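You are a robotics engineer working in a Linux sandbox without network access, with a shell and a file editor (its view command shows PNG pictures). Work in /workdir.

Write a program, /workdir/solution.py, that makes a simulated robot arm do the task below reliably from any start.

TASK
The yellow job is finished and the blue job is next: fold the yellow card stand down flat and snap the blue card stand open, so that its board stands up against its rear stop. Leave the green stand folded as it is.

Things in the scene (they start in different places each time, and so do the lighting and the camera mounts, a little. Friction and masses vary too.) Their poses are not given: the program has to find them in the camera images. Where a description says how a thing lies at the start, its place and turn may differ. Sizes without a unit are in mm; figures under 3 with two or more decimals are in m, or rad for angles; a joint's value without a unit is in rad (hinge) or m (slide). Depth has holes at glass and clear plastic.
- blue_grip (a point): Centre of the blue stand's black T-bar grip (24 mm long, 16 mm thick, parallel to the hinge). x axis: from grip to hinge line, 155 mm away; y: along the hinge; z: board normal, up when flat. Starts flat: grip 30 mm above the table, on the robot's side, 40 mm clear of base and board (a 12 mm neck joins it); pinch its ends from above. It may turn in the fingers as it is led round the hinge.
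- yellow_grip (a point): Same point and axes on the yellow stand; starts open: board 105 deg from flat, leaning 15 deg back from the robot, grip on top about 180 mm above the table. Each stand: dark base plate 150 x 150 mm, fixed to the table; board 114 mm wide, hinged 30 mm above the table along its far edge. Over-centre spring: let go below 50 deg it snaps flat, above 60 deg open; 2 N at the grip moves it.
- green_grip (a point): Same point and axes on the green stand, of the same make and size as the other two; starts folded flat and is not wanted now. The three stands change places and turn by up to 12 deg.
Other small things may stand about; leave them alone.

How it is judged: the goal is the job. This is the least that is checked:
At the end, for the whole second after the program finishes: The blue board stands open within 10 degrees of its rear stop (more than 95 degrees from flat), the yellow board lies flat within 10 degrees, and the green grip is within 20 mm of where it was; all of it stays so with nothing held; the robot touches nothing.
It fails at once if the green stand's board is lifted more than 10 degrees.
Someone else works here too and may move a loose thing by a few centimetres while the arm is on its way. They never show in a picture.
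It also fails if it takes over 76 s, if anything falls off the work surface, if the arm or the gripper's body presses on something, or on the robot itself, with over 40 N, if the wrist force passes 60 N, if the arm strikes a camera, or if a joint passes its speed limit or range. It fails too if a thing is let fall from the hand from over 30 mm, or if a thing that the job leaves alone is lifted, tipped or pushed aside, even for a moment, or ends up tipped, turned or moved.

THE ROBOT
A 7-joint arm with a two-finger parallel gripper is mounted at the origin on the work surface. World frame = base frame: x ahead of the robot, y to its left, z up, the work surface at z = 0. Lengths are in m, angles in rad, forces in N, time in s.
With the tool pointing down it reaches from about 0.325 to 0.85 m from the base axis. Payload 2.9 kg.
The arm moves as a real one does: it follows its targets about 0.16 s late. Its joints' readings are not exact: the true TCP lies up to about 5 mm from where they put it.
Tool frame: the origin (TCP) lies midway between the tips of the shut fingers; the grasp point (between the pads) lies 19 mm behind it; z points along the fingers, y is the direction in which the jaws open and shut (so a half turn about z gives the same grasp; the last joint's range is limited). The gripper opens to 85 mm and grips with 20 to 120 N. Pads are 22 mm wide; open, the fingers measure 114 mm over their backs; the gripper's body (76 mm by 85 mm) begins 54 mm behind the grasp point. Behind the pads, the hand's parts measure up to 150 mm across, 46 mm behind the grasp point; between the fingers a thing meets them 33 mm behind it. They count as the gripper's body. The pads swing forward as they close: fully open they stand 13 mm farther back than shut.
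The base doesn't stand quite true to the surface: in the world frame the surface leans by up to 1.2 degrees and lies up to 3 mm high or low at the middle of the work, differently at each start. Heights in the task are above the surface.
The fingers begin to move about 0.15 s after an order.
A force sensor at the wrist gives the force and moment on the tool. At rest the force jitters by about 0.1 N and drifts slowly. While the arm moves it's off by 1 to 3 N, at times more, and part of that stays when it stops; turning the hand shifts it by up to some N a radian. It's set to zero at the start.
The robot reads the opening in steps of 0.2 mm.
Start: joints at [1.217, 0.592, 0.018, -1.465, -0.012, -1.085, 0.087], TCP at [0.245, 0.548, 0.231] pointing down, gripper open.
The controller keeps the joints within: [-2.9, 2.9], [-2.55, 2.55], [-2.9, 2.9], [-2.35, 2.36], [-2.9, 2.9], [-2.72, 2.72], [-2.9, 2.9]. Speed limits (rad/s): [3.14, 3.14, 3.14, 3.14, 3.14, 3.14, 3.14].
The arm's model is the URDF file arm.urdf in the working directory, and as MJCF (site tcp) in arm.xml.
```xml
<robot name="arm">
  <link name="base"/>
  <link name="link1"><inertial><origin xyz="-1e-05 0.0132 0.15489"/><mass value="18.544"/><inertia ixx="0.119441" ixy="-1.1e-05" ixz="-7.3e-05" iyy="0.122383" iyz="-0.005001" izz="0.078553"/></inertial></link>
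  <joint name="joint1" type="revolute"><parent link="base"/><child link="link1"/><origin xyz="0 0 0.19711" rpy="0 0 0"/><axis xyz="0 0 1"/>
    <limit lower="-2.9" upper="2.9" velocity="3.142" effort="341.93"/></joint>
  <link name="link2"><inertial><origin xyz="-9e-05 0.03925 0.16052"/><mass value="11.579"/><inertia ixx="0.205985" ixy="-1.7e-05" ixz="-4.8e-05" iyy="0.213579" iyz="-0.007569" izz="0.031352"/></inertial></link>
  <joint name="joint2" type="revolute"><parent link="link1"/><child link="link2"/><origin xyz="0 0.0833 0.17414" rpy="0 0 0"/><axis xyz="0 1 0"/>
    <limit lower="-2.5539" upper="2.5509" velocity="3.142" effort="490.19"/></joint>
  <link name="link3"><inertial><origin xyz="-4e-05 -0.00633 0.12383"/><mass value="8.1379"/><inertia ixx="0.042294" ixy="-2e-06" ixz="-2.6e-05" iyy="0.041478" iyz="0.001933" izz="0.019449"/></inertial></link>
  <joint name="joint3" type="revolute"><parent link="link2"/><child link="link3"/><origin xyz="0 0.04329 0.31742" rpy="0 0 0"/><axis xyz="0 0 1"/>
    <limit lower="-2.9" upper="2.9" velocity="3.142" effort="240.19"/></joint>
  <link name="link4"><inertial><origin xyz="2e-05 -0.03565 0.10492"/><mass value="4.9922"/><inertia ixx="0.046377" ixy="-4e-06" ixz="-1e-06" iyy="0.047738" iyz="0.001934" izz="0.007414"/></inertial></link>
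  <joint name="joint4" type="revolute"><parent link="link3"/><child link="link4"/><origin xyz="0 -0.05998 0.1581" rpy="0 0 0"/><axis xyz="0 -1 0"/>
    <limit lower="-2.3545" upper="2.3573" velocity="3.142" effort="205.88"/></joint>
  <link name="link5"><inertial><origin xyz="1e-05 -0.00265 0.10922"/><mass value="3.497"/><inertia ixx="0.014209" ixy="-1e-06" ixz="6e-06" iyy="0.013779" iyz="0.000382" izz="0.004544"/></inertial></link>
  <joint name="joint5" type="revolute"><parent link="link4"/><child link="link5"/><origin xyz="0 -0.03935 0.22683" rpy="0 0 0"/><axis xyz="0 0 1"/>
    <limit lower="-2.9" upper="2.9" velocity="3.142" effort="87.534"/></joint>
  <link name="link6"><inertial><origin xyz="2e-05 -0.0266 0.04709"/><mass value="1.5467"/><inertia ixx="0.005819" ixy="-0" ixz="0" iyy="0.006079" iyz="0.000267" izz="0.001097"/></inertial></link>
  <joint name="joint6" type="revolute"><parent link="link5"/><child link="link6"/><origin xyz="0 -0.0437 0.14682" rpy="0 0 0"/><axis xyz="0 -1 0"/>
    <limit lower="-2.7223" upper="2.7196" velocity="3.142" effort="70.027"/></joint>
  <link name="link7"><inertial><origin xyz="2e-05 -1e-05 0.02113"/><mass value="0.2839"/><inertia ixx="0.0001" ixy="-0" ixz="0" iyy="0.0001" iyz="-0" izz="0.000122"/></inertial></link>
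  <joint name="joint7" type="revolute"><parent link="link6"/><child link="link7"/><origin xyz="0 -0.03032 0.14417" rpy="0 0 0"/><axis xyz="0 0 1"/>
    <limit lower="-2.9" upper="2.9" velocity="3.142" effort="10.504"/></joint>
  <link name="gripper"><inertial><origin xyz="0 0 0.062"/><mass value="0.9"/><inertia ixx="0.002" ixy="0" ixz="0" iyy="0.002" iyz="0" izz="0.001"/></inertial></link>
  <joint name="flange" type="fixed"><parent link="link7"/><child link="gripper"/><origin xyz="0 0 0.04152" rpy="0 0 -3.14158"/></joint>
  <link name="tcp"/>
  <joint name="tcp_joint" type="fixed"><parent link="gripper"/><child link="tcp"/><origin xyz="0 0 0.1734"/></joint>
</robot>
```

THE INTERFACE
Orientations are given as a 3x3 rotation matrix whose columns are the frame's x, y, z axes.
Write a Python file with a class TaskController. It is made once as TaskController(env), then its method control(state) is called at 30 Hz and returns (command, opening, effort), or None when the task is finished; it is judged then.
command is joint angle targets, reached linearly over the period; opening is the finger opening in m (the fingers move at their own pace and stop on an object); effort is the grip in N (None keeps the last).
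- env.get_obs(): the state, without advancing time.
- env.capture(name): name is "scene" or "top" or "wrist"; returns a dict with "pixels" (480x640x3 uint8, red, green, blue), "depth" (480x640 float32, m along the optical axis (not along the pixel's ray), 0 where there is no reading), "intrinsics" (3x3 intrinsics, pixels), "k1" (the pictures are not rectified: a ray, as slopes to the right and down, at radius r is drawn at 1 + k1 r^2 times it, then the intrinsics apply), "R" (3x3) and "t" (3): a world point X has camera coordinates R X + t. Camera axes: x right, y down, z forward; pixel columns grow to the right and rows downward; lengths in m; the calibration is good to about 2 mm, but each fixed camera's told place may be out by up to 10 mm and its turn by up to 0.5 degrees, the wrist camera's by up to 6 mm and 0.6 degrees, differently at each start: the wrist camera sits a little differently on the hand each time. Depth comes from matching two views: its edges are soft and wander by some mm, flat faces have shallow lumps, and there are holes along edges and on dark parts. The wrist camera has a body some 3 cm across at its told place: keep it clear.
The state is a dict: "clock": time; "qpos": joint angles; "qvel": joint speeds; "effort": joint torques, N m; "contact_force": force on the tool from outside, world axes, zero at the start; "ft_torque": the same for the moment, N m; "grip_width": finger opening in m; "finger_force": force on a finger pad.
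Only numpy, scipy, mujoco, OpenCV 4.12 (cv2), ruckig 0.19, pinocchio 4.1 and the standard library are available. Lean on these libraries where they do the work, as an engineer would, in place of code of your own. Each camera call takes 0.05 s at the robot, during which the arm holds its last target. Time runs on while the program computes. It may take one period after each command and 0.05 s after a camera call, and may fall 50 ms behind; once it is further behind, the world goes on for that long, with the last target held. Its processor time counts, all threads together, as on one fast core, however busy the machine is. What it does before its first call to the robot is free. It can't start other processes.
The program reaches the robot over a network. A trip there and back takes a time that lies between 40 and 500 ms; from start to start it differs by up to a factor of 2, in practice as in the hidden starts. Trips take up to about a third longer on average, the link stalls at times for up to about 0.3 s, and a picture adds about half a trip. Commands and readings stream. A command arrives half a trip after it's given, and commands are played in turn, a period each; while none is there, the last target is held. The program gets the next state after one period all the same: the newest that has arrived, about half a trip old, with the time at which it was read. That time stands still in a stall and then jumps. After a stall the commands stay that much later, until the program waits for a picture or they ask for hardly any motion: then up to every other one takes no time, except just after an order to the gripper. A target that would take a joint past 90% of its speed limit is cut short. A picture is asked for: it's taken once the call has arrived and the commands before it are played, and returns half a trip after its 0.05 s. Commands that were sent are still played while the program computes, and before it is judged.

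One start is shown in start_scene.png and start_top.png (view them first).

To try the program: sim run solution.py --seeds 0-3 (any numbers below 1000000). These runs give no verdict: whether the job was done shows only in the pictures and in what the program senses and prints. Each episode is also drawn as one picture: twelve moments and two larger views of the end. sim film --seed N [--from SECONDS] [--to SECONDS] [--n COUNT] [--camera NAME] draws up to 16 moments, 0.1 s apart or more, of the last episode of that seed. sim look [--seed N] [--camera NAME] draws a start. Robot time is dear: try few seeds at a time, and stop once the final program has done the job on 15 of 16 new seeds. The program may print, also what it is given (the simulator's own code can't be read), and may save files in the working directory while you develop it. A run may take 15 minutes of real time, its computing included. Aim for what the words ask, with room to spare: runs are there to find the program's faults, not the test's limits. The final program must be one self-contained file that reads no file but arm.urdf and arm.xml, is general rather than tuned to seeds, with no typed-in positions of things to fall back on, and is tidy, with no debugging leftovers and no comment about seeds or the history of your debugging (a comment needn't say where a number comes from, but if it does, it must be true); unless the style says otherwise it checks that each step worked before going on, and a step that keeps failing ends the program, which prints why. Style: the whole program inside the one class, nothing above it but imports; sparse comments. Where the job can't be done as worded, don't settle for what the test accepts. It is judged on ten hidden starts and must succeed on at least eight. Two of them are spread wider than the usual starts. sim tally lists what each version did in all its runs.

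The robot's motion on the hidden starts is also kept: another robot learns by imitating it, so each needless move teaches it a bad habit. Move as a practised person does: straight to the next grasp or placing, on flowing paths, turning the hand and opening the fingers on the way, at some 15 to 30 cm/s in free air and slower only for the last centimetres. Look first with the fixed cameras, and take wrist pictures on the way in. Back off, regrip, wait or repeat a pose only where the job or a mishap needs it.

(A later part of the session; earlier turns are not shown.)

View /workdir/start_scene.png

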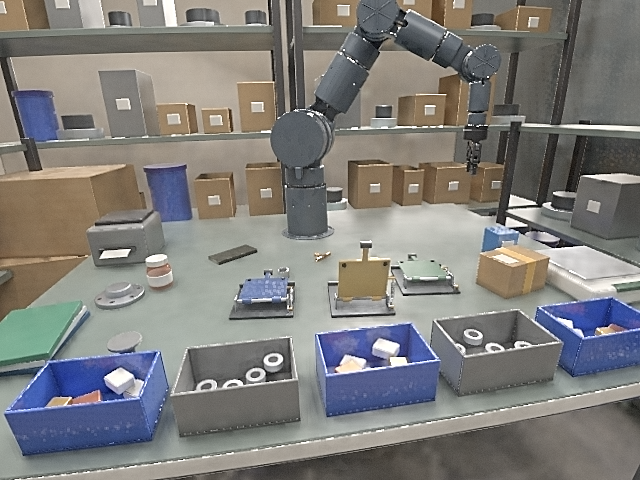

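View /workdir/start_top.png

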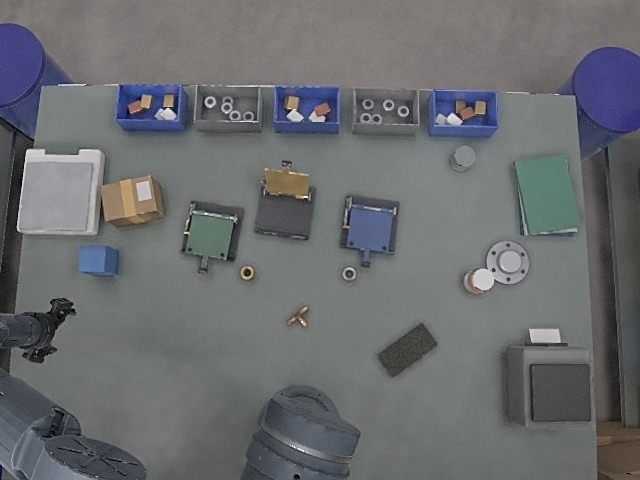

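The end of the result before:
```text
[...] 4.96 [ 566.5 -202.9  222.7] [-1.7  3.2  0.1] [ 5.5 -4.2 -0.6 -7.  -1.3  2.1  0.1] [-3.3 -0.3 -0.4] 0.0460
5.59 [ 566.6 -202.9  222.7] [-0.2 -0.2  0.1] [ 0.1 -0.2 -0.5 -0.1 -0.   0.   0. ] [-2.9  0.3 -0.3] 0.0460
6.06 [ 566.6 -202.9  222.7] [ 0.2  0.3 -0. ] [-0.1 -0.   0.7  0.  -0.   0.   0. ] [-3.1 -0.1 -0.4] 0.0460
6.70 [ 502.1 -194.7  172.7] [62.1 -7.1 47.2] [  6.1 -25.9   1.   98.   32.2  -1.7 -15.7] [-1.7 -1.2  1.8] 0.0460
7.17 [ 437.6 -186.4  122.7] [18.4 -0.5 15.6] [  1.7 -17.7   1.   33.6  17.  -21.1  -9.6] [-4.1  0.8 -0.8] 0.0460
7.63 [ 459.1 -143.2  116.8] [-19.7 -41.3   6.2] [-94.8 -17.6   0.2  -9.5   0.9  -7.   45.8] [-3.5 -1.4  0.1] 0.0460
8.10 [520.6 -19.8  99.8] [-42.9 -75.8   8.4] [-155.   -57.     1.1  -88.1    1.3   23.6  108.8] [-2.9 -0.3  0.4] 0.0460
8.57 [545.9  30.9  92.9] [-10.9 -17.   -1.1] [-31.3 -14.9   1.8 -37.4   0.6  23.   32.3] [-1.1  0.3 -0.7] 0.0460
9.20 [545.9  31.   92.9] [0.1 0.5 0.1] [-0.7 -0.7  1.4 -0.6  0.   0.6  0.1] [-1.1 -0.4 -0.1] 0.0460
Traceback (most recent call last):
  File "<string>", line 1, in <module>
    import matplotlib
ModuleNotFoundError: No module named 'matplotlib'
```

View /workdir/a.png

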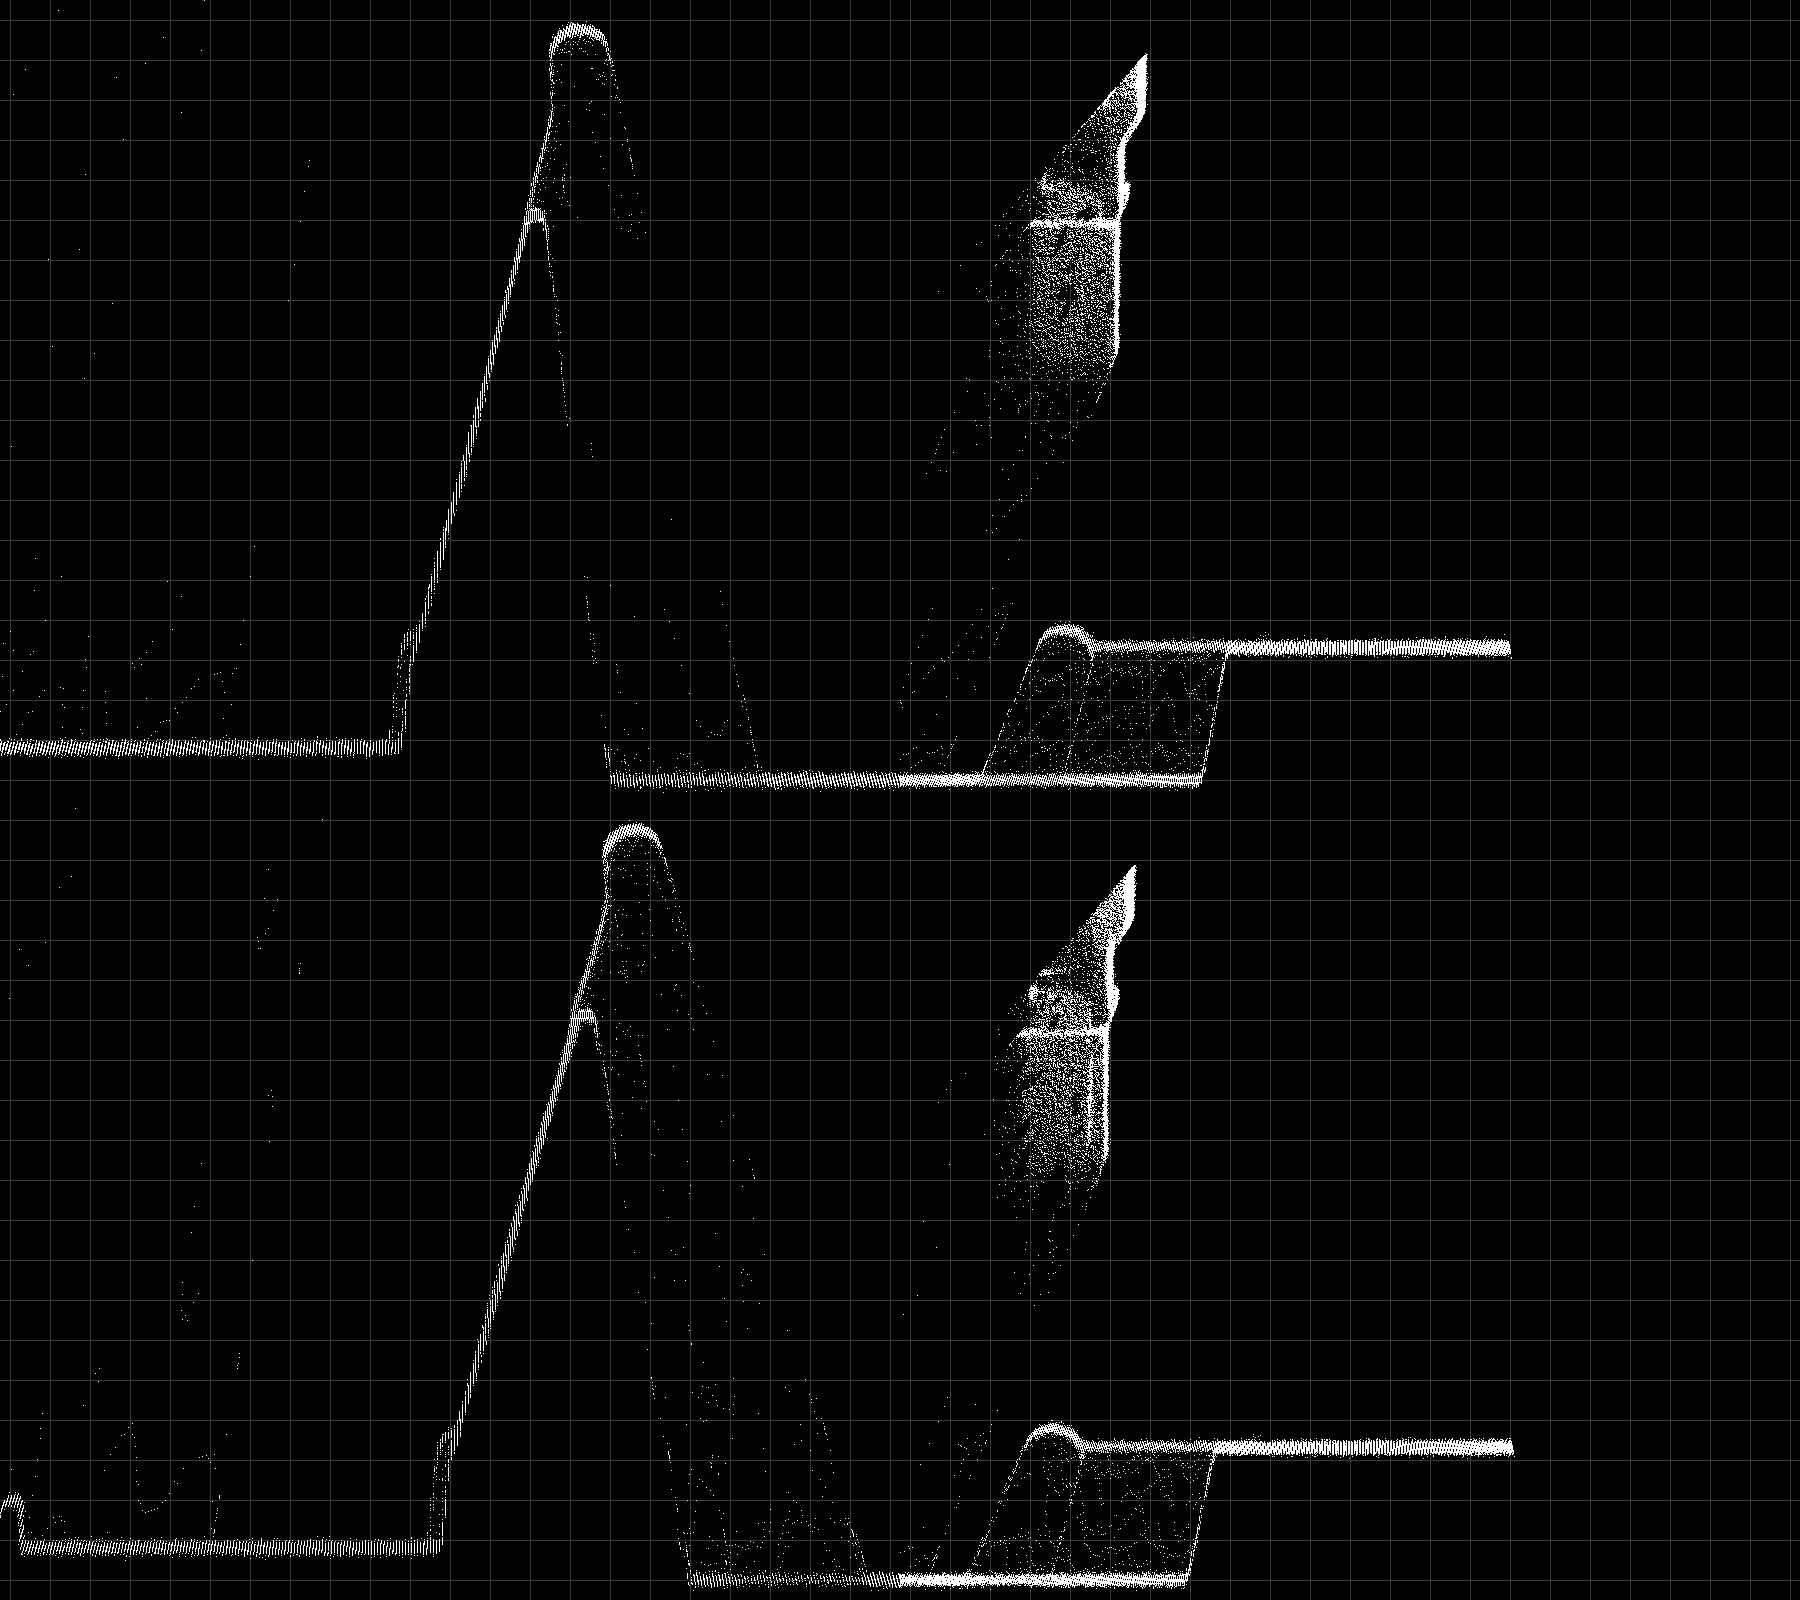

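```bash
cd /workdir; cat > solution.py <<'E'
from types import SimpleNamespace

import cv2
import mujoco
import numpy as np
from ruckig import InputParameter, Ruckig, Trajectory
from scipy.interpolate import BPoly
from scipy.optimize import least_squares
from scipy.spatial.transform import Rotation, Slerp


class TaskController:
    """Folds the yellow stand, then opens the blue one, leading each grip round its hinge.

    A stand is its hinge centre and its axes (x away from the robot, y along the hinge, z up).
    Board coordinates start at the grip: x to the hinge, y along it, z normal to the board.
    """

    class Failure(Exception):
        pass

    DT = 1 / 30
    JOINT_LIMITS = np.array([2.9, 2.55, 2.9, 2.35, 2.9, 2.72, 2.9]) - 0.04
    JOINT_SPEED = 2.2
    ATTEMPTS = 3

    FLAT, OPEN = 0.0, np.radians(105)
    JOBS = {"yellow": (OPEN, FLAT), "blue": (FLAT, OPEN)}
    HSV = {"yellow": ((10, 40, 35), (36, 255, 255)), "blue": ((98, 28, 35), (130, 255, 255))}
    RADIUS, HINGE_HEIGHT = 0.155, 0.030
    HALF_WIDTH, HALF_THICKNESS, NECK = 0.057, 0.003, 0.040
    GRIP_LENGTH, GRIP_RADIUS = 0.024, 0.008
    GOOD_MATCH = 0.55

    OPENING, EFFORT = 0.042, 20.0
    PINCH_DEPTH = 0.015
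    OPEN_TILT = np.radians(15)
    STOP_MARGIN = np.radians(2)
    GIVE, FORCE_DEADBAND, FORCE_LIMIT = 1.5e-4, 3.0, 42.0

    def __init__(self, env):
        self.env = env
        self.model = mujoco.MjModel.from_xml_path("arm.xml")
        self.data = mujoco.MjData(self.model)
        self.rays = {}
        board = [(x, y, 0) for x in (0.047, 0.07, 0.095, 0.12, 0.14) for y in (-0.05, -0.02, 0.02, 0.05)]
        handle = [(x, 0, 0) for x in (0.01, 0.02, 0.03)] + [(0, y, 0) for y in (-0.006, 0, 0.006)]
        around = [(0, 0.024), (0.022, 0.02), (0.026, 0.035), (0.026, 0.05), (0.05, 0.067), (0.07, 0.067)]
        self.solid = np.array(board + handle)
        self.empty = np.array([(x, side * y, 0) for x, y in around for side in (-1, 1)])
        self.state = self.q = self.opening = None
        self.up = self.wrist_error = self.clutter = None
        self.stands = {}
        self.script = self.run()

    def control(self, state):
        self.state = state
        try:
            next(self.script)
        except StopIteration:
            return None
        except self.Failure as reason:
            print(f"Stopped: {reason}")
            return None
        return self.q.copy(), self.opening, self.EFFORT

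    # The job. Each yield lasts one control period.

    def run(self):
        self.q = np.array(self.state["qpos"], float)
        self.opening = self.OPENING
        self.retry(self.survey)
        self.retry(self.calibrate_wrist)
        pending = list(self.JOBS)
        for _ in range(2):
            for colour in pending:
                yield from self.turn_over(colour)
            pending = self.unconfirmed()
            if not pending:
                print("Done: yellow lies flat and blue stands open.")
                return
        raise self.Failure(f"not seen in the wanted position: {', '.join(pending)}")

    def retry(self, step, *args):
        for _ in range(self.ATTEMPTS - 1):
            try:
                return step(*args)
            except self.Failure as reason:
                print(f"Looking again: {reason}")
        return step(*args)

    def turn_over(self, colour):
        stand = self.stands[colour]
        start, goal = self.JOBS[colour]
        for _ in range(self.ATTEMPTS):
            yield from self.travel(*self.look_pose(stand, start))
            self.retry(self.inspect, stand)
            if stand.angle == goal:
                return
            try:
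                yield from self.approach(stand)
                unloaded = np.array(self.state["contact_force"])
                yield from self.pinch()
                yield from self.lead(stand, goal, unloaded)
                trouble = None
            except self.Failure as reason:
                trouble = f"{colour} stand: {reason}"
                print(trouble)
            yield from self.release()
            if trouble or goal == self.OPEN:
                yield from self.withdraw()
            if not trouble:
                return
        raise self.Failure(trouble)

    def hand_pose(self, stand, angle):
        # Tilting the hand at the open end gains reach and shows the camera the board's face.
        tilt = self.OPEN_TILT * angle / self.OPEN
        axes = stand.axes @ Rotation.from_euler("YX", [-tilt, np.pi]).as_matrix()
        grip, _ = self.board_pose(stand.hinge, stand.axes, angle)
        return grip + self.PINCH_DEPTH * axes[:, 2], axes

    def look_pose(self, stand, angle):
        position, axes = self.hand_pose(stand, angle)
        return position + stand.axes @ [-0.05 * angle / self.OPEN, 0, 0.08], axes

    def approach(self, stand):
        start, _ = self.tool_pose(self.q)
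        end, axes = self.hand_pose(stand, stand.angle)
        before = np.array(self.state["contact_force"])
        for _ in self.follow(self.curve([start, end - 0.035 * axes[:, 2], end], axes), 0.15, 0.4):
            if np.linalg.norm(self.state["contact_force"] - before) > 15:
                raise self.Failure("the fingers met something on the way in")
            yield

    def pinch(self):
        self.opening = 0.0
        yield from self.wait_for(lambda: self.holding() and self.state["finger_force"] > 5, 2.5,
                                 "the fingers did not close on the grip")

    def holding(self):
        return abs(self.state["grip_width"] - self.GRIP_LENGTH) < 0.005

    def lead(self, stand, goal, unloaded):
        start = stand.angle
        sweep = goal - start - np.sign(goal - start) * self.STOP_MARGIN
        give = np.zeros(3)

        def arc(u):
            position, axes = self.hand_pose(stand, start + u * sweep)
            return position + give, axes

        for _ in self.follow(arc, 0.12, 0.25):
            if not self.holding():
                raise self.Failure("the grip slipped out")
            force = self.state["contact_force"] - unloaded
            if np.linalg.norm(force) > self.FORCE_LIMIT:
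                raise self.Failure("the board resists")
            # Give way to forces across the arc, which the hinge cannot follow.
            position, axes = self.tool_pose(self.state["qpos"])
            tangent = np.cross(stand.axes[:, 1], position - self.PINCH_DEPTH * axes[:, 2] - stand.hinge)
            strain = force - tangent * (force @ tangent) / (tangent @ tangent)
            excess = 1 - self.FORCE_DEADBAND / max(np.linalg.norm(strain), self.FORCE_DEADBAND)
            give += self.GIVE * self.DT * excess * strain
            yield
        stand.angle = goal

    def release(self):
        self.opening = self.OPENING
        yield from self.wait_for(lambda: self.state["grip_width"] > self.GRIP_LENGTH + 0.006, 2.5,
                                 "the fingers did not open")

    def withdraw(self):
        position, axes = self.tool_pose(self.q)
        yield from self.follow(self.curve([position, position - 0.07 * axes[:, 2]], axes), 0.2, 0.8)

    def wait_for(self, condition, seconds, complaint):
        for _ in range(round(seconds / self.DT)):
            yield
            if condition():
                return
        raise self.Failure(complaint)

    # Motion. A path maps 0..1 to a tool position and axes.

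    def tool_pose(self, q):
        self.data.qpos[:] = q
        mujoco.mj_kinematics(self.model, self.data)
        tcp = self.data.site("tcp")
        return tcp.xpos.copy(), tcp.xmat.reshape(3, 3).copy()

    def solve_joints(self, position, axes):
        q = self.q.copy()
        jacobian = np.zeros((6, 7))
        for _ in range(12):
            at, turn = self.tool_pose(q)
            error = np.r_[position - at, Rotation.from_matrix(axes @ turn.T).as_rotvec()]
            if np.linalg.norm(error) < 2e-5:
                break
            mujoco.mj_comPos(self.model, self.data)
            mujoco.mj_jacSite(self.model, self.data, jacobian[:3], jacobian[3:], self.model.site("tcp").id)
            jacobian[:, 2] = 0  # keeps the elbow up
            step = jacobian.T @ np.linalg.solve(jacobian @ jacobian.T + 1e-4 * np.eye(6), error)
            q = np.clip(q + step, -self.JOINT_LIMITS, self.JOINT_LIMITS)
        if np.linalg.norm(error) > 0.003:
            raise self.Failure("the path leaves the arm's reach")
        return q

    def curve(self, points, end_axes):
        bezier = BPoly(np.array(points)[:, None], [0, 1])
        turn = Slerp([0, 1], Rotation.from_matrix([self.tool_pose(self.q)[1], end_axes]))
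        return lambda u: (bezier(u), turn(min(u * u * (3 - 2 * u), 1)).as_matrix())

    def follow(self, path, speed, acceleration):
        marks = np.linspace(0, 1, 60)
        steps = np.linalg.norm(np.diff([path(u)[0] for u in marks], axis=0), axis=1)
        distance = np.r_[0, np.cumsum(steps + 1e-5)]
        request, profile = InputParameter(1), Trajectory(1)
        request.target_position = [distance[-1]]
        request.max_velocity, request.max_acceleration = [speed], [acceleration]
        request.max_jerk = [5 * acceleration]
        Ruckig(1).calculate(request, profile)
        for t in np.linspace(0, profile.duration, int(profile.duration / self.DT) + 2)[1:]:
            target = self.solve_joints(*path(np.interp(profile.at_time(t)[0][0], distance, marks)))
            periods = int(np.abs(target - self.q).max() / (self.JOINT_SPEED * self.DT)) + 1
            for q in np.linspace(self.q, target, periods + 1)[1:]:
                self.q = q
                yield

    def travel(self, end, axes):
        """Follows the lowest arch that keeps the hand clear of what stands on the table."""
        start, _ = self.tool_pose(self.q)
        boards = [self.board_pose(s.hinge, s.axes, s.angle) for s in self.stands.values()]
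        things = np.vstack([self.clutter] + [grip + self.solid @ turn.T for grip, turn in boards])
        low, high = np.minimum(start, end) - 0.15, np.maximum(start, end) + 0.15
        things = things[((things > low) & (things < high)).all(1)]
        options = []
        for lift in (0, 0.03, 0.06, 0.10, 0.15):
            middle = start + np.outer([0.05, 0.85], end - start)
            middle[:, 2] = max(start[2], end[2]) + lift
            path = self.curve([start, *middle, end], axes)
            crowded = sum(self.crowds_hand(things, *path(u)) for u in np.linspace(0.25, 0.95, 15))
            options.append((crowded, path))
            if not crowded:
                break
        yield from self.follow(min(options, key=lambda option: option[0])[1], 0.28, 0.7)

    @staticmethod
    def crowds_hand(things, position, axes):
        x, y, z = ((things - position) @ axes).T
        fingers = (abs(x) < 0.035) & (abs(y) < 0.06) & (z < 0.02)
        body = (abs(x) < 0.07) & (abs(y) < 0.1) & (z < -0.03)
        return bool((fingers | body).any())

    # Perception.

    def look(self, camera):
        view = SimpleNamespace(**self.env.capture(camera))
        if camera not in self.rays:
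            k = view.intrinsics
            drawn = ((np.dstack(np.indices(view.depth.shape)[::-1]) - k[:2, 2]) / np.diag(k)[:2]).astype("f4")
            squared = (drawn ** 2).sum(2, keepdims=True)
            stretch = np.ones_like(squared)
            for _ in range(4):
                stretch = 1 + float(view.k1) * squared / stretch ** 2
            self.rays[camera] = np.dstack([drawn / stretch, np.ones_like(squared)])
        if camera == "wrist" and self.wrist_error is not None:
            view.t = view.t + self.wrist_error
        local = (self.rays[camera] * view.depth[..., None]).reshape(-1, 3)
        view.points = ((local - view.t) @ view.R).reshape(view.pixels.shape)
        view.valid = view.depth > 0
        kernel = np.ones((3, 3), np.uint8)
        jump = cv2.dilate(view.depth, kernel) - cv2.erode(np.where(view.valid, view.depth, np.float32(9)), kernel)
        view.smooth = view.valid & (jump < 0.003 + 0.02 * view.depth)
        return view

    def find_table(self, view):
        points = view.points[::5, ::5][view.smooth[::5, ::5]]
        points = points[(abs(points[:, 2]) < 0.04) & (np.hypot(*points[:, :2].T) < 0.9)]
        if len(points) < 200:
            raise self.Failure("the table is not in view")
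        design = np.c_[points[:, :2], np.ones(len(points))]
        trios = np.random.default_rng(0).integers(len(points), size=(150, 3))
        planes = (np.linalg.pinv(design[trios]) @ points[trios, 2:])[..., 0]
        above = points[::4, 2] - planes @ design[::4].T
        plane = planes[np.argmax((abs(above) < 0.003).sum(1) - 3 * (above < -0.007).sum(1))]
        for _ in range(3):
            near = abs(design @ plane - points[:, 2]) < 0.004
            plane = np.linalg.lstsq(design[near], points[near, 2], rcond=None)[0]
        normal = np.r_[-plane[:2], 1]
        view.plane, view.up = plane, normal / np.linalg.norm(normal)
        view.height = view.points @ normal - plane[2]
        return view

    def survey(self):
        view = self.find_table(self.look("top"))
        self.up = view.up
        self.stands = {colour: self.detect(view, colour, start) for colour, (start, _) in self.JOBS.items()}
        hand_height = self.tool_pose(self.q)[0][2]
        standing = view.smooth & (view.height > 0.018) & (view.height < hand_height - 0.02)
        self.clutter = view.points[::3, ::3][standing[::3, ::3]]
        for stand in self.stands.values():
            x, y, _ = ((self.clutter - stand.hinge) @ stand.axes).T
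            self.clutter = self.clutter[(x < -0.12) | (x > 0.06) | (abs(y) > 0.085)]

    def calibrate_wrist(self):
        """Measures the wrist camera's offset from where it sees the fully open pads."""
        view = self.look("wrist")
        position, axes = self.tool_pose(self.env.get_obs()["qpos"])
        points = (view.points[view.smooth & (view.depth < 0.2)] - position) @ axes
        corners = []
        for side in (-1, 1):
            x, y, z = (points * [1, side, 1]).T
            pad = (abs(x) < 0.025) & (abs(y - 0.045) < 0.015) & (abs(z + 0.02) < 0.02)
            if pad.sum() < 300:
                raise self.Failure("the wrist camera does not see the finger pads")
            flank = pad & (x > np.percentile(x[pad], 95) - 0.0015)
            edge = np.median(x[flank])
            face = pad & (abs(edge - x - 0.01) < 0.007) & (y < np.percentile(y[pad], 5) + 0.003)
            if face.sum() < 30:
                raise self.Failure("the wrist camera does not see the pads' faces")
            corners.append([edge, side * np.median(y[face]), np.percentile(z[flank], 99)])
        error = np.mean(corners, axis=0) - [0.011, 0, -0.013]
        if np.linalg.norm(error) > 0.012:
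            raise self.Failure("the finger pads are not where the wrist camera should see them")
        self.wrist_error = view.R @ axes @ error

    @staticmethod
    def stand_axes(yaw, up):
        along = np.array([-np.sin(yaw), np.cos(yaw), 0])
        along -= up * (along @ up)
        along /= np.linalg.norm(along)
        return np.column_stack([np.cross(along, up), along, up])

    def board_pose(self, hinge, axes, angle):
        turn = axes @ Rotation.from_rotvec([0, angle, 0]).as_matrix()
        return hinge - self.RADIUS * turn[:, 0], turn

    def colour_mask(self, view, colour):
        return cv2.inRange(cv2.cvtColor(view.pixels, cv2.COLOR_RGB2HSV), *self.HSV[colour])

    def match(self, view, colour, angle, grips, yaws):
        """Returns the stand that best explains the view, among grip places (x, y) and yaws."""
        tinted = self.colour_mask(view, colour).ravel() > 0
        template, count = np.vstack([self.solid, self.empty]), len(self.solid)
        height = self.HINGE_HEIGHT + self.RADIUS * np.sin(angle)
        grips = np.c_[grips, grips @ view.plane[:2] + view.plane[2] + height]
        rows, columns = view.depth.shape
        scores = []
        for yaw in yaws:
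            _, turn = self.board_pose(0, self.stand_axes(yaw, view.up), angle)
            expected = (grips[:, None] + template @ turn.T).reshape(-1, 3)
            x, y, z = view.R @ expected.T + view.t[:, None]
            scale = (1 + view.k1 * (x * x + y * y) / (z * z)) / z
            u, v = np.rint(view.intrinsics[:2] @ [x * scale, y * scale, np.ones_like(z)]).astype(int)
            pixel = v.clip(0, rows - 1) * columns + u.clip(0, columns - 1)
            gap = view.points.reshape(-1, 3)[pixel] - expected
            hit = (abs(gap @ turn[:, 2]) < 0.01) & (abs(view.depth.ravel()[pixel] - z) < 0.03)
            hit = hit.reshape(len(grips), -1)
            right_colour = tinted[pixel].reshape(hit.shape)[:, :count].mean(1) > 0.15
            scores.append((hit[:, :count].mean(1) - hit[:, count:].mean(1)) * right_colour)
        scores = np.array(scores)
        top_yaw, top_grip = np.unravel_index(scores.argmax(), scores.shape)
        nearby = np.outer(abs(yaws - yaws[top_yaw]) < 0.2, np.linalg.norm(grips - grips[top_grip], axis=1) < 0.02)
        i, j = np.nonzero(nearby & (scores > scores.max() - 0.05))
        yaw = yaws[i].mean()
        return self.make_stand(colour, angle, grips[j].mean(0), yaw, scores.max())

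    def make_stand(self, colour, angle, grip, yaw, score):
        axes = self.stand_axes(yaw, self.up)
        hinge = grip - self.board_pose(0, axes, angle)[0]
        return SimpleNamespace(colour=colour, angle=angle, hinge=hinge, axes=axes, yaw=yaw, score=score)

    def match_near(self, view, stand, angle, turn=6):
        grip, _ = self.board_pose(stand.hinge, stand.axes, angle)
        grips = grip[:2] + 0.004 * np.mgrid[-8:9, -8:9].reshape(2, -1).T
        return self.match(view, stand.colour, angle, grips, stand.yaw + np.radians(np.arange(-turn, turn + 1, 2)))

    def detect(self, view, colour, angle):
        height = self.HINGE_HEIGHT + self.RADIUS * np.sin(angle)
        beside_colour = cv2.dilate(self.colour_mask(view, colour), np.ones((21, 21), np.uint8)) > 0
        places = view.points[view.valid & beside_colour & (abs(view.height - height - 0.003) < 0.012)][:, :2]
        places = places[abs(np.hypot(*places.T) - 0.58) < 0.33]
        if len(places):
            cells = np.unique(np.rint(places / 0.008), axis=0) * 0.008
            stand = self.match(view, colour, angle, cells, np.radians(np.arange(-72, 73, 8)))
            stand = self.match_near(view, stand, angle, 10)
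            if stand.score > self.GOOD_MATCH:
                return stand
        raise self.Failure(f"the {colour} stand was not found")

    def inspect(self, stand):
        """Updates the stand's pose and angle from a wrist picture."""
        view = self.find_table(self.look("wrist"))
        start, goal = self.JOBS[stand.colour]
        seen = self.match_near(view, stand, start)
        if seen.score > self.GOOD_MATCH:
            vars(stand).update(vars(self.refine(view, seen)))
        elif stand.colour not in self.unconfirmed():
            stand.angle = goal
        else:
            raise self.Failure(f"the wrist camera does not see the {stand.colour} board")

    def refine(self, view, stand):
        """Fits the board's face, its middle line and the round grip to the depth points."""
        grip, turn = self.board_pose(stand.hinge, stand.axes, stand.angle)
        points = view.points[view.smooth & (view.height > 0.02)]
        points = points[(abs((points - grip) @ turn - [0.06, 0, 0]) < [0.085, 0.075, 0.025]).all(1)]
        eye = (-view.R.T @ view.t - grip) @ turn
        surface = np.sign(eye[2]) * self.HALF_THICKNESS
        for slack in (0.010, 0.004, 0.0025):
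            local = (points - grip) @ turn
            x, y, z = local.T
            level = abs(z - surface) < slack
            face = local[level & (abs(x - 0.095) < 0.04) & (abs(y) < 0.045)][::20]
            round_part = (abs(np.hypot(x, z) - self.GRIP_RADIUS) < slack) & (abs(y) < 0.025)
            facing = x * eye[0] + z * eye[2] > 0.6 * np.hypot(x, z) * np.hypot(eye[0], eye[2])
            bar = local[round_part & (facing | (slack > self.GRIP_RADIUS))]
            middles = []
            for station in np.arange(self.NECK + 0.012, 0.14, 0.005):
                strip = y[level & (abs(x - station) < 0.0025)]
                if len(strip) > 40:
                    ends = np.percentile(strip, [1, 99])
                    if abs(ends[1] - ends[0] - 1.96 * self.HALF_WIDTH) < slack + 0.002:
                        middles.append([station, ends.mean(), surface])
            if len(face) < 30 or len(bar) < 40 or len(middles) < 3:
                raise self.Failure(f"too little depth on the {stand.colour} stand")
            middles = np.array(middles + 4 * [[0, np.percentile(bar[:, 1], [2, 98]).mean(), 0]])

            def misfit(change):
                back = Rotation.from_rotvec(change[3:]).as_matrix()
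                f, b, m = ((part - change[:3]) @ back for part in (face, bar[::3], middles))
                parts = f[:, 2] - surface, np.hypot(b[:, 0], b[:, 2]) - self.GRIP_RADIUS, m[:, 1]
                return np.concatenate([1000 * part / np.sqrt(len(part)) for part in parts])

            # Starting behind the points puts the bar's centre on their far side.
            behind = bar.mean(0) - 0.007 * eye / np.linalg.norm(eye)
            fit = least_squares(misfit, np.r_[behind, 0, 0, 0], method="lm")
            grip, turn = grip + turn @ fit.x[:3], turn @ Rotation.from_rotvec(fit.x[3:]).as_matrix()
        if np.linalg.norm(fit.fun) > 2.5:
            raise self.Failure(f"the {stand.colour} stand's shape does not fit")
        return self.make_stand(stand.colour, stand.angle, grip, np.arctan2(-turn[0, 1], turn[1, 1]), stand.score)

    def unconfirmed(self):
        """Lists the stands that neither fixed camera shows in their wanted position."""
        pending = list(self.JOBS)
        for camera in ("scene", "top"):
            view = self.find_table(self.look(camera))
            for colour in list(pending):
                before, after = (self.match_near(view, self.stands[colour], a, 0).score for a in self.JOBS[colour])
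                if after > max(before, self.GOOD_MATCH):
                    pending.remove(colour)
            if not pending:
                break
        return pending
E
cat > off.py <<'E'
import pickle,glob,time,numpy as np,sys
from solution import TaskController as T
np.set_printoptions(precision=1,suppress=True,linewidth=150)
class Env:
    def capture(s,n):return s.d[s.w if n=='wrist' else n]
    def get_obs(s):return s.d['st']
for f in sorted(glob.glob('data/start*')+glob.glob('data/look*')):
    e=Env();e.d=pickle.load(open(f,'rb'));e.w='wrist';c=T(e);c.q=e.d['st']['qpos']
    t=time.process_time();c.survey();t1=time.process_time();c.calibrate_wrist();print(f,'t %.2f %.2f'%(t1-t,time.process_time()-t1),'err',(e.d['wrist']['R']@c.tool_pose(c.q)[1]).T@c.wrist_error*1e3)
    for k,s in c.stands.items():
        print('  ',k,s.hinge*1e3,'%.2f %.2f'%(np.degrees(s.yaw),s.score))
        if 'scene' in e.d:
            v=c.find_table(c.look('scene'));print('     scene',[round(c.match_near(v,s,a,0).score,2) for a in c.JOBS[k]])
        else:
            s0=dict(vars(s))
            for e.w in(k[0],k[0]+'2'):
                vars(s).update(s0);t=time.process_time();c.inspect(s);print('      ',s.hinge*1e3,'%.2f %.2f t %.2f'%(np.degrees(s.yaw),s.score,time.process_time()-t))
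E
OMP_NUM_THREADS=1 OPENBLAS_NUM_THREADS=1 python3 off.py
```

```text
data/look_0.46889.pkl t 0.09 0.02 err [ 1.2 -0.5 -8.2]
   yellow [ 545.7 -274.6   28.8] -21.41 1.00
Traceback (most recent call last):
  File "/workdir/off.py", line 17, in <module>
    vars(s).update(s0);t=time.process_time();c.inspect(s);print('      ',s.hinge*1e3,'%.2f %.2f t %.2f'%(np.degrees(s.yaw),s.score,time.process_time()-t))
                                             ~~~~~~~~~^^^
  File "/workdir/solution.py", line 398, in inspect
    vars(stand).update(vars(self.refine(view, seen)))
                            ~~~~~~~~~~~^^^^^^^^^^^^
  File "/workdir/solution.py", line 427, in refine
    raise self.Failure(f"too little depth on the {stand.colour} stand")
solution.TaskController.Failure: too little depth on the yellow stand
```

```bash
cd /workdir; cat > t5.py <<'E'
exec(open('off.py').read().split('for f in')[0])
for f in sorted(glob.glob('data/start*')+glob.glob('data/look*')):
    e=Env();e.d=pickle.load(open(f,'rb'));e.w='wrist';c=T(e);c.q=e.d['st']['qpos']
    v=c.look('wrist');p,R=c.tool_pose(c.q);c.calibrate_wrist();er=(v.R@R).T@c.wrist_error*1e3
    x,y,z=((v.points[v.smooth]-p)@R*1e3-[er[0],er[1],0]).T
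    k=(abs(abs(y)-46)<2)&(abs(x-3)<5)&(abs(z+50)<9);print(er,k.sum(),np.median(z[k])+50.5,np.median(z[k])+50.5-er[2])
    if 'y' in e.d:
        c.survey();e.w='y';v=c.find_table(c.look('wrist'));s=c.match_near(v,c.stands['yellow'],c.OPEN);g,t=c.board_pose(s.hinge,s.axes,s.angle);print(s.score,np.degrees(s.yaw))
        for m in(v.valid,v.smooth):
            x,y,z=((v.points[m]-g)@t*1e3).T
            for st in range(52,140,15):
                k=(abs(x-st)<2.5)&(abs(z)<15)&(abs(y)<75);print('   ',st,k.sum(),np.percentile(y[k],[1,99]),np.percentile(z[k],[5,50,95]))
E
python3 t5.py
```

```text
[ 1.2 -0.5 -8.2] 338 -3.7843755269846966 4.394866137148796
1.0 -19.91176470588235
    52 684 [-54.5  57.1] [-4.6 -4.   4.6]
    67 544 [-54.7  53. ] [-4.8 -4.3 -3.7]
    82 443 [-54.9  57.5] [-5.  -4.4 -3.8]
    97 430 [-55.1  72.2] [-5.1 -4.6 -3.3]
    112 365 [-54.6  65.9] [-5.4 -4.8 -4.1]
    127 301 [-55.3  60.4] [-5.4 -4.9 -4.2]
    52 618 [-53.6  51.6] [-4.6 -4.1 -3.5]
    67 520 [-52.6  51.5] [-4.8 -4.3 -3.8]
    82 427 [-52.4  52.7] [-5.  -4.5 -3.9]
    97 390 [-52.7  53.6] [-5.2 -4.6 -4. ]
    112 345 [-52.2  53. ] [-5.4 -4.8 -4.2]
    127 284 [-52.7  53.6] [-5.4 -5.  -4.4]
[-3.6  0.  -5.3] 329 -0.3976568251891166 4.944048055382838
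1.0 14.74747474747475
    52 577 [-55.4  57.3] [-5.1 -4.4  4. ]
    67 480 [-57.3  55.9] [-5.2 -4.6  9.1]
    82 382 [-54.7  58. ] [-5.2 -4.7 -4. ]
    97 366 [-56.   71.8] [-5.4 -4.8 -3.4]
    112 302 [-55.6  69.7] [-5.8 -5.  -3. ]
    127 263 [-59.3  55.9] [-5.9 -5.2 -4.3]
    52 517 [-53.7  52.2] [-5.1 -4.4 -3.9]
    67 434 [-53.3  52.6] [-5.2 -4.6 -4.1]
    82 362 [-53.2  53.9] [-5.2 -4.8 -4.2]
    97 321 [-53.1  53.4] [-5.4 -4.8 -4.3]
    112 279 [-53.4  51.4] [-5.8 -5.  -4.4]
    127 244 [-53.9  51.1] [-5.9 -5.2 -4.5]
[-1.6 -4.6 -7. ] 302 -2.8217150542644305 4.21171946378584
1.0 -9.16666666666667
    52 868 [-54.6  55.7] [-5.1 -3.9  4.5]
    67 700 [-54.2  56.3] [-5.2 -3.8 -2.4]
    82 588 [-55.2  54.2] [-5.3 -4.1 -2.9]
    97 537 [-55.9  71.2] [-5.6 -4.  -2.7]
    112 457 [-56.5  63.1] [-5.7 -4.  -2.6]
    127 382 [-56.8  56.6] [-5.9 -4.1 -2.9]
    52 798 [-53.5  52.9] [-5.1 -4.  -2.7]
    67 658 [-53.1  53.1] [-5.2 -3.9 -2.8]
    82 575 [-53.7  53.8] [-5.3 -4.1 -3. ]
    97 493 [-53.6  62.7] [-5.6 -4.  -2.9]
    112 432 [-53.9  52.1] [-5.7 -4.  -3. ]
    127 366 [-54.7  52.9] [-5.9 -4.1 -3. ]
[ 1.9 -0.6 -2. ] 199 3.342570778493098 5.321070651907634
[ 1.1 -0.5 -8.4] 294 -3.847961249932709 4.579923894243631
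[-3.6  0.1 -5.4] 293 -0.2899737700406675 5.095300621469305
[ 5.1  0.9 -3.6] 164 1.454242881523463 5.052305621642826
[-2.6  1.3 -8. ] 275 -3.425559302219547 4.532730475609711
[-1.6 -4.7 -6.4] 293 -2.855098740450451 3.5125203481856104
```

```bash
cd /workdir; python3 - <<'E'
s=open('solution.py').read()
s=s.replace("""        error = np.mean(corners, axis=0) - [0.011, 0, -0.013]
""","""        # Open tips stand 13 mm back, and dropping the soft depth edges trims about 4.6 mm more.
        error = np.mean(corners, axis=0) - [0.011, 0, -0.0176]
""")
s=s.replace("abs(ends[1] - ends[0] - 1.96 * self.HALF_WIDTH) < slack + 0.002","-0.012 < ends[1] - ends[0] - 2 * self.HALF_WIDTH < 0")
open('solution.py','w').write(s)
E
OMP_NUM_THREADS=1 OPENBLAS_NUM_THREADS=1 python3 off.py
cat > tail.txt <<'E'

import pickle
Base=TaskController
class TaskController(Base):
    def __init__(s,env):
        Base.__init__(s,env);s.log=[];s.pics=[];s.ph=None
    def look(s,n):
        v=Base.look(s,n);s.pics.append((n,s.state,{k:getattr(v,k) for k in('pixels','depth','intrinsics','k1','R','t')}));return v
    def inspect(s,st):
        h,y=st.hinge,st.yaw;Base.inspect(s,st);print(st.colour,'hinge',(st.hinge*1e3).round(),'moved',((st.hinge-h)*1e3).round(1),'yaw %.1f %.1f score %.2f'%(np.degrees(y),np.degrees(st.yaw),st.score))
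    def match_near(s,v,st,a,turn=6):
        r=Base.match_near(s,v,st,a,turn)
        if turn!=6:print('%s@%.0f=%.2f'%(st.colour,np.degrees(a),r.score),end=' ')
        return r
    def control(s,st):
        r=Base.control(s,st);g=s.script;n=[]
        while g is not None:n.append(g.__name__);g=g.gi_yieldfrom
        s.log.append((st,s.q,n[2] if len(n)>2 else ''))
        if r is None:
            import itertools
            o=[]
            for k,L in itertools.groupby(s.log,lambda l:l[2]):
                L=list(L);o.append('%s@%.1f %.0fN'%(k,L[0][0]['clock'],max(np.linalg.norm(l[0]['contact_force']) for l in L)))
            t=s.pics[0][2]['t'];tag='%.5f'%abs(t[0]+t[1]);print(tag,', '.join(o))
            pickle.dump(dict(log=s.log,pics=s.pics,stands=s.stands,clutter=s.clutter),open('/workdir/data/run_%s.pkl'%tag,'wb'))
        return r
E
```

```text
data/look_0.46889.pkl t 0.09 0.02 err [ 1.2 -0.5 -3.6]
   yellow [ 545.7 -274.6   28.8] -21.41 1.00
       [ 543.6 -266.6   22.6] -19.95 1.00 t 0.03
       [ 543.4 -266.7   22.6] -19.83 1.00 t 0.03
   blue [684.8 -71.1  31.4] -0.60 1.00
       [679.9 -56.7  26.7] 0.57 1.00 t 0.04
       [679.5 -56.8  26.7] 0.49 1.00 t 0.04
data/look_0.47977.pkl t 0.11 0.02 err [-3.6  0.  -0.7]
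   yellow [617.4 122.6  39.6] 14.97 1.00
       [609.4 121.2  26.4] 14.94 1.00 t 0.03
       [609.4 121.   26.4] 14.85 1.00 t 0.03
   blue [523.7 390.8  43. ] 5.41 1.00
       [511.4 389.7  31.8] 6.09 1.00 t 0.05
Traceback (most recent call last):
  File "/workdir/off.py", line 17, in <module>
    vars(s).update(s0);t=time.process_time();c.inspect(s);print('      ',s.hinge*1e3,'%.2f %.2f t %.2f'%(np.degrees(s.yaw),s.score,time.process_time()-t))
                                             ~~~~~~~~~^^^
  File "/workdir/solution.py", line 399, in inspect
    vars(stand).update(vars(self.refine(view, seen)))
                            ~~~~~~~~~~~^^^^^^^^^^^^
  File "/workdir/solution.py", line 442, in refine
    raise self.Failure(f"the {stand.colour} stand's shape does not fit")
solution.TaskController.Failure: the blue stand's shape does not fit
```

```bash
cd /workdir; sed 's/^\(            \)grip, turn = grip + turn @ fit.*/&\n\1print("          ",len(face),len(bar),len(middles),fit.x*1e3,np.linalg.norm(fit.fun).round(2),middles[:,1]*1e3)/' solution.py > dbg.py; sed 's/from solution/from dbg/' off.py > off2.py; python3 off2.py 2>&1 | tail -42
```

```text
       [ 543.6 -266.6   22.6] -19.95 1.00 t 0.11
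           266 1834 21 [ 0.6  0.7 -0.7 -5.9  6.5 13.8] 1.6 [1.4 1.  0.7 0.9 1.1 1.6 2.  3.5 1.7 1.5 1.9 2.3 2.3 2.4 2.7 2.5 2.9 0.9 0.9 0.9 0.9]
           264 1660 21 [-0.4  0.1  0.3  0.5  2.6 -0.6] 0.85 [-0.1 -0.4 -0.6 -0.8 -0.2  0.   0.2  1.3 -0.5 -0.5 -0.  -0.2  0.5  0.1 -0.  -0.   0.6  0.3  0.3  0.3  0.3]
           266 1621 21 [-0.  -0.  -0.1  1.1 -0.5 -0.8] 0.82 [-0.1 -0.5 -0.4 -0.9 -0.5  0.   0.2  0.7 -0.3 -0.7 -0.2  0.1  0.1 -0.3 -0.   0.3  0.2  0.2  0.2  0.2  0.2]
       [ 543.4 -266.7   22.6] -19.83 1.00 t 0.10
   blue [684.8 -71.1  31.4] -0.60 1.00
           1488 2332 11 [ 2.1 -1.  -0.3 12.   5.9  1.9] 3.08 [-0.8 -0.9 -0.8 -0.8 -0.9 -0.8 -1.1 -1.  -1.  -1.  -1. ]
           1427 1456 11 [-1.1  0.2 -0.7  1.  -9.  -3.3] 1.88 [-0.   0.1  0.1  0.   0.  -0.1 -0.2  0.2  0.2  0.2  0.2]
           1458 1374 13 [-1.2 -0.2  0.2 -2.   3.1  5.5] 1.46 [ 0.  -0.1  0.2  0.  -0.   0.  -0.2  0.6  1.  -0.1 -0.1 -0.1 -0.1]
       [679.9 -56.7  26.7] 0.57 1.00 t 0.16
           1621 2203 12 [ 2.2 -0.8 -0.4 12.5  4.8  7.7] 2.97 [-0.5 -0.3 -0.3 -0.6 -0.5 -0.3 -0.2  0.1 -0.8 -0.8 -0.8 -0.8]
           1562 1448 11 [-0.8 -0.  -0.7 -0.1 -8.  -1.3] 1.89 [ 0.  -0.  -0.1 -0.4 -0.1 -0.  -0.1 -0.  -0.  -0.  -0. ]
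           1583 1387 13 [-1.3 -0.   0.4  0.5  4.   1.1] 1.44 [ 0.1  0.   0.1 -0.2 -0.   0.1  0.1  0.3  0.1  0.   0.   0.   0. ]
       [679.5 -56.8  26.7] 0.49 1.00 t 0.15
data/look_0.47977.pkl t 0.33 0.08 err [-3.6  0.  -0.7]
   yellow [617.4 122.6  39.6] 14.97 1.00
           227 1549 21 [ 0.7 -0.9 -0.6  1.9  8.4 -5.5] 1.5 [-1.6 -1.4 -1.5 -1.  -1.1 -1.  -0.5  0.6 -0.8 -1.2 -1.6 -1.8 -1.8 -1.8 -2.2 -1.6 -2.3 -1.1 -1.1 -1.1 -1.1]
           226 1422 21 [-0.3 -0.   0.2  0.4  2.5  0.9] 1.0 [-0.4 -0.3 -0.3  0.1  0.2  0.   1.   2.9  0.6 -0.  -0.2 -0.  -0.5 -0.3 -0.2 -0.6 -0.3 -0.3 -0.3 -0.3 -0.3]
           227 1411 21 [ 0.   0.  -0.1 -0.2 -1.7 -0.6] 0.9 [-0.4 -0.3 -0.3  0.2  0.4  0.   0.8  2.1  0.5 -0.1 -0.1 -0.4 -0.5 -0.4 -0.5 -0.3 -0.6 -0.2 -0.2 -0.2 -0.2]
       [609.4 121.2  26.4] 14.94 1.00 t 0.10
           225 1519 20 [ 0.8 -1.  -1.1  4.5  7.2 -4.7] 1.46 [-1.7 -1.4 -1.3 -1.  -1.  -0.9 -0.8  0.2 -1.2 -2.7 -1.8 -2.  -2.  -1.9 -1.5 -1.7 -1.2 -1.2 -1.2 -1.2]
           224 1399 20 [-0.4 -0.   0.3 -0.   2.5  0.7] 0.89 [-0.5 -0.2  0.   0.3  0.6  0.7  0.7  1.8 -0.2 -0.6 -0.5 -0.5 -0.5 -0.3  0.4 -0.1 -0.2 -0.2 -0.2 -0.2]
           224 1381 20 [ 0.1 -0.  -0.1 -1.2 -0.9  0.1] 0.88 [-0.4 -0.1  0.   0.3  0.3  0.5  0.4  1.8 -0.  -0.6 -0.4 -0.7 -0.6 -0.3  0.2 -0.1 -0.3 -0.3 -0.3 -0.3]
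       [609.4 121.   26.4] 14.85 1.00 t 0.10
   blue [523.7 390.8  43. ] 5.41 1.00
           1922 2028 13 [  2.4  -2.7  -0.2  -6.7   9.1 101.9] 5.2 [ 0.4  0.3  0.2  0.4  0.6  0.7  0.8 14.  17.3 -0.8 -0.8 -0.8 -0.8]
           1947 1295 14 [-1.2  0.2 -0.6 -0.1 -5.9 -7.1] 5.0 [-2.  -3.  -3.3 -3.9 -4.1 -4.6 -4.8 -3.9  8.8  9.7  2.1  2.1  2.1  2.1]
           1951 1276 12 [ -1.4   2.    0.4  -2.8   3.8 -75.5] 1.44 [-1.8 -2.6 -3.  -3.6 -3.6 -4.1 -4.3 -4.2  1.9  1.9  1.9  1.9]
       [511.4 389.7  31.8] 6.09 1.00 t 0.17
           1870 1978 13 [  2.4  -2.3  -0.2  -6.4   9.7 100.2] 5.35 [ 0.7  0.5  0.6  0.3  0.6  1.   0.7 14.3 17.9 -0.3 -0.3 -0.3 -0.3]
           1896 1265 14 [-1.1  0.2 -0.8 -0.4 -7.9 -7.9] 5.0 [-2.1 -2.7 -3.6 -3.8 -4.1 -4.6 -5.  -3.8  8.7  9.7  2.2  2.2  2.2  2.2]
           1899 1233 13 [ -1.5   1.    0.4   0.3   4.  -36.4] 3.77 [-1.9 -2.3 -3.3 -3.6 -3.7 -4.1 -4.5 -4.1  8.6  2.   2.   2.   2. ]
Traceback (most recent call last):
  File "/workdir/off2.py", line 17, in <module>
    vars(s).update(s0);t=time.process_time();c.inspect(s);print('      ',s.hinge*1e3,'%.2f %.2f t %.2f'%(np.degrees(s.yaw),s.score,time.process_time()-t))
                                             ~~~~~~~~~^^^
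  File "/workdir/dbg.py", line 399, in inspect
    vars(stand).update(vars(self.refine(view, seen)))
                            ~~~~~~~~~~~^^^^^^^^^^^^
  File "/workdir/dbg.py", line 443, in refine
    raise self.Failure(f"the {stand.colour} stand's shape does not fit")
dbg.TaskController.Failure: the blue stand's shape does not fit
```

```bash
cd /workdir; python3 - <<'E'
s=open('solution.py').read()
a=s.index("            round_part =");b=s.index("            def misfit")
s=s[:a]+'''            round_part = (abs(np.hypot(x, z) - self.GRIP_RADIUS) < slack) & (abs(y) < 0.025)
            facing = x * eye[0] + z * eye[2] > 0.6 * np.hypot(x, z) * np.hypot(eye[0], eye[2])
            bar = local[round_part & (x < 0.003 + slack / 2) & (facing | (slack > self.GRIP_RADIUS))]
            middles = self.middle_line(local[level])
            if len(face) < 30 or len(bar) < 40 or len(middles) < 3:
                raise self.Failure(f"too little depth on the {stand.colour} stand")
            middles = np.vstack([middles] + 4 * [[0, np.percentile(bar[:, 1], [2, 98]).mean(), 0]])

'''+s[b:]
s=s.replace('''    def unconfirmed(self):''','''    def middle_line(self, face):
        middles = []
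        for x in np.arange(self.NECK + 0.012, 0.14, 0.005):
            strip = face[abs(face[:, 0] - x) < 0.0025, 1]
            if len(strip) > 40:
                ends = np.percentile(strip, [1, 99])
                if -0.012 < ends[1] - ends[0] - 2 * self.HALF_WIDTH < 0:
                    middles.append([x, ends.mean(), 0])
        if len(middles) < 3:
            return middles
        middles = np.array(middles)
        line = siegelslopes(middles[:, 1], middles[:, 0])
        return middles[abs(middles[:, 1] - line.intercept - line.slope * middles[:, 0]) < 0.0015]

    def unconfirmed(self):''').replace("Slerp\n","Slerp\nfrom scipy.stats import siegelslopes\n",1)
open('solution.py','w').write(s)
E
OMP_NUM_THREADS=1 OPENBLAS_NUM_THREADS=1 python3 off.py && cat solution.py tail.txt > dev.py && sim run dev.py --seeds 0-1
```

```text
data/look_0.46889.pkl t 0.08 0.02 err [ 1.2 -0.5 -3.6]
   yellow [ 545.7 -274.6   28.8] -21.41 1.00
       [ 543.5 -266.6   22.6] -19.92 1.00 t 0.03
       [ 543.4 -266.7   22.6] -19.86 1.00 t 0.03
   blue [684.8 -71.1  31.4] -0.60 1.00
       [677.1 -56.9  27.2] 0.51 1.00 t 0.04
       [676.8 -57.   27.1] 0.40 1.00 t 0.04
data/look_0.47977.pkl t 0.08 0.02 err [-3.6  0.  -0.7]
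   yellow [617.4 122.6  39.6] 14.97 1.00
       [609.6 121.1  26.4] 14.98 1.00 t 0.03
       [609.5 121.   26.4] 14.84 1.00 t 0.02
   blue [523.7 390.8  43. ] 5.41 1.00
       [509.  389.3  32.1] 6.07 1.00 t 0.04
       [509.  389.1  32. ] 5.89 1.00 t 0.04
data/look_0.50800.pkl t 0.08 0.02 err [-1.6 -4.6 -2.4]
   yellow [ 594.2 -207.4   26. ] -12.07 0.96
       [ 601.5 -221.3   23. ] -7.78 1.00 t 0.03
       [ 601.6 -221.2   23.1] -7.92 1.00 t 0.03
   blue [673.9 123.4  26.7] 34.90 1.00
       [677.6 108.9  23. ] 36.09 1.00 t 0.04
       [677.4 108.9  23. ] 36.25 1.00 t 0.04
data/start_0.45385.pkl t 0.08 0.02 err [ 1.9 -0.6  2.6]
   yellow [583.7 -28.5  22.2] 11.33 1.00
     scene [np.float64(1.0), np.float64(0.27)]
   blue [642.7 171.   20.5] -0.87 1.00
     scene [np.float64(1.0), np.float64(0.08)]
data/start_0.46889.pkl t 0.07 0.02 err [ 1.1 -0.5 -3.8]
   yellow [ 545.7 -274.6   28.8] -21.41 1.00
     scene [np.float64(1.0), np.float64(0.27)]
   blue [684.8 -71.1  31.4] -0.60 1.00
     scene [np.float64(1.0), np.float64(0.08)]
data/start_0.47977.pkl t 0.08 0.02 err [-3.6  0.1 -0.8]
   yellow [617.4 122.6  39.6] 14.97 1.00
     scene [np.float64(1.0), np.float64(0.23)]
   blue [523.7 390.8  43. ] 5.41 1.00
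     scene [np.float64(1.0), np.float64(0.08)]
data/start_0.48172.pkl t 0.09 0.02 err [5.1 0.9 1. ]
   yellow [553.  393.6  30.3] 0.89 1.00
     scene [np.float64(0.92), np.float64(0.15)]
   blue [ 605.4 -259.9   18.8] 15.81 1.00
     scene [np.float64(1.0), np.float64(0.04)]
data/start_0.48838.pkl t 0.08 0.02 err [-2.6  1.3 -3.4]
   yellow [554.4  14.   38.2] 16.60 1.00
     scene [np.float64(1.0), np.float64(0.27)]
   blue [ 649.6 -371.2   33.1] -25.08 1.00
     scene [np.float64(1.0), np.float64(0.15)]
data/start_0.50800.pkl t 0.08 0.02 err [-1.6 -4.7 -1.8]
   yellow [ 594.2 -207.4   26. ] -12.07 0.96
     scene [np.float64(1.0), np.float64(0.23)]
   blue [673.9 123.4  26.7] 34.90 1.00
     scene [np.float64(1.0), np.float64(0.15)]
seed 0: ran (17.99 s)
  peaks (forces smoothed over 0.04 s; joint_speed as a share of its limit): {'wrist_N': 41.37, 'joint_speed': 0.2}
  printed:
    yellow@105=1.00 blue@0=1.00 yellow hinge [546.  13.  29.] moved [-7.9 -0.7 -9.4] yaw 16.6 18.5 score 1.00
    blue hinge [ 645. -367.   24.] moved [-5.1  3.8 -9.1] yaw -25.1 -22.8 score 1.00
    yellow@105=0.08 yellow@0=1.00 blue@0=0.19 blue@105=1.00 Done: yellow lies flat and blue stands open.
    0.48838 travel@0.0 4N, approach@3.2 4N, pinch@4.7 3N, lead@5.2 43N, release@8.2 18N, travel@8.5 6N, approach@10.3 5N, pinch@11.7 5N, lead@12.2 39N, release@15.2 9N, withdraw@15.5 6N, @16.4 5N
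seed 1: ran (18.22 s)
  peaks (forces smoothed over 0.04 s; joint_speed as a share of its limit): {'wrist_N': 24.95, 'joint_speed': 0.2}
  printed:
    yellow@105=0.96 blue@0=1.00 yellow hinge [ 601. -222.   23.] moved [  7.2 -14.3  -2.7] yaw -12.1 -8.0 score 1.00
    blue hinge [678. 109.  23.] moved [  3.9 -14.3  -3.7] yaw 34.9 36.1 score 1.00
    yellow@105=0.04 yellow@0=1.00 blue@0=0.19 blue@105=1.00 Done: yellow lies flat and blue stands open.
    0.50800 travel@0.0 5N, approach@3.9 4N, pinch@5.3 3N, lead@5.8 25N, release@8.8 9N, travel@9.1 5N, approach@10.8 2N, pinch@12.1 1N, lead@12.5 27N, release@15.5 11N, withdraw@15.9 3N, @16.7 1N
seed 0 drawn, picture: /workdir/pics/film_11_0.png
seed 1 drawn, picture: /workdir/pics/film_11_1.png
2 run
```

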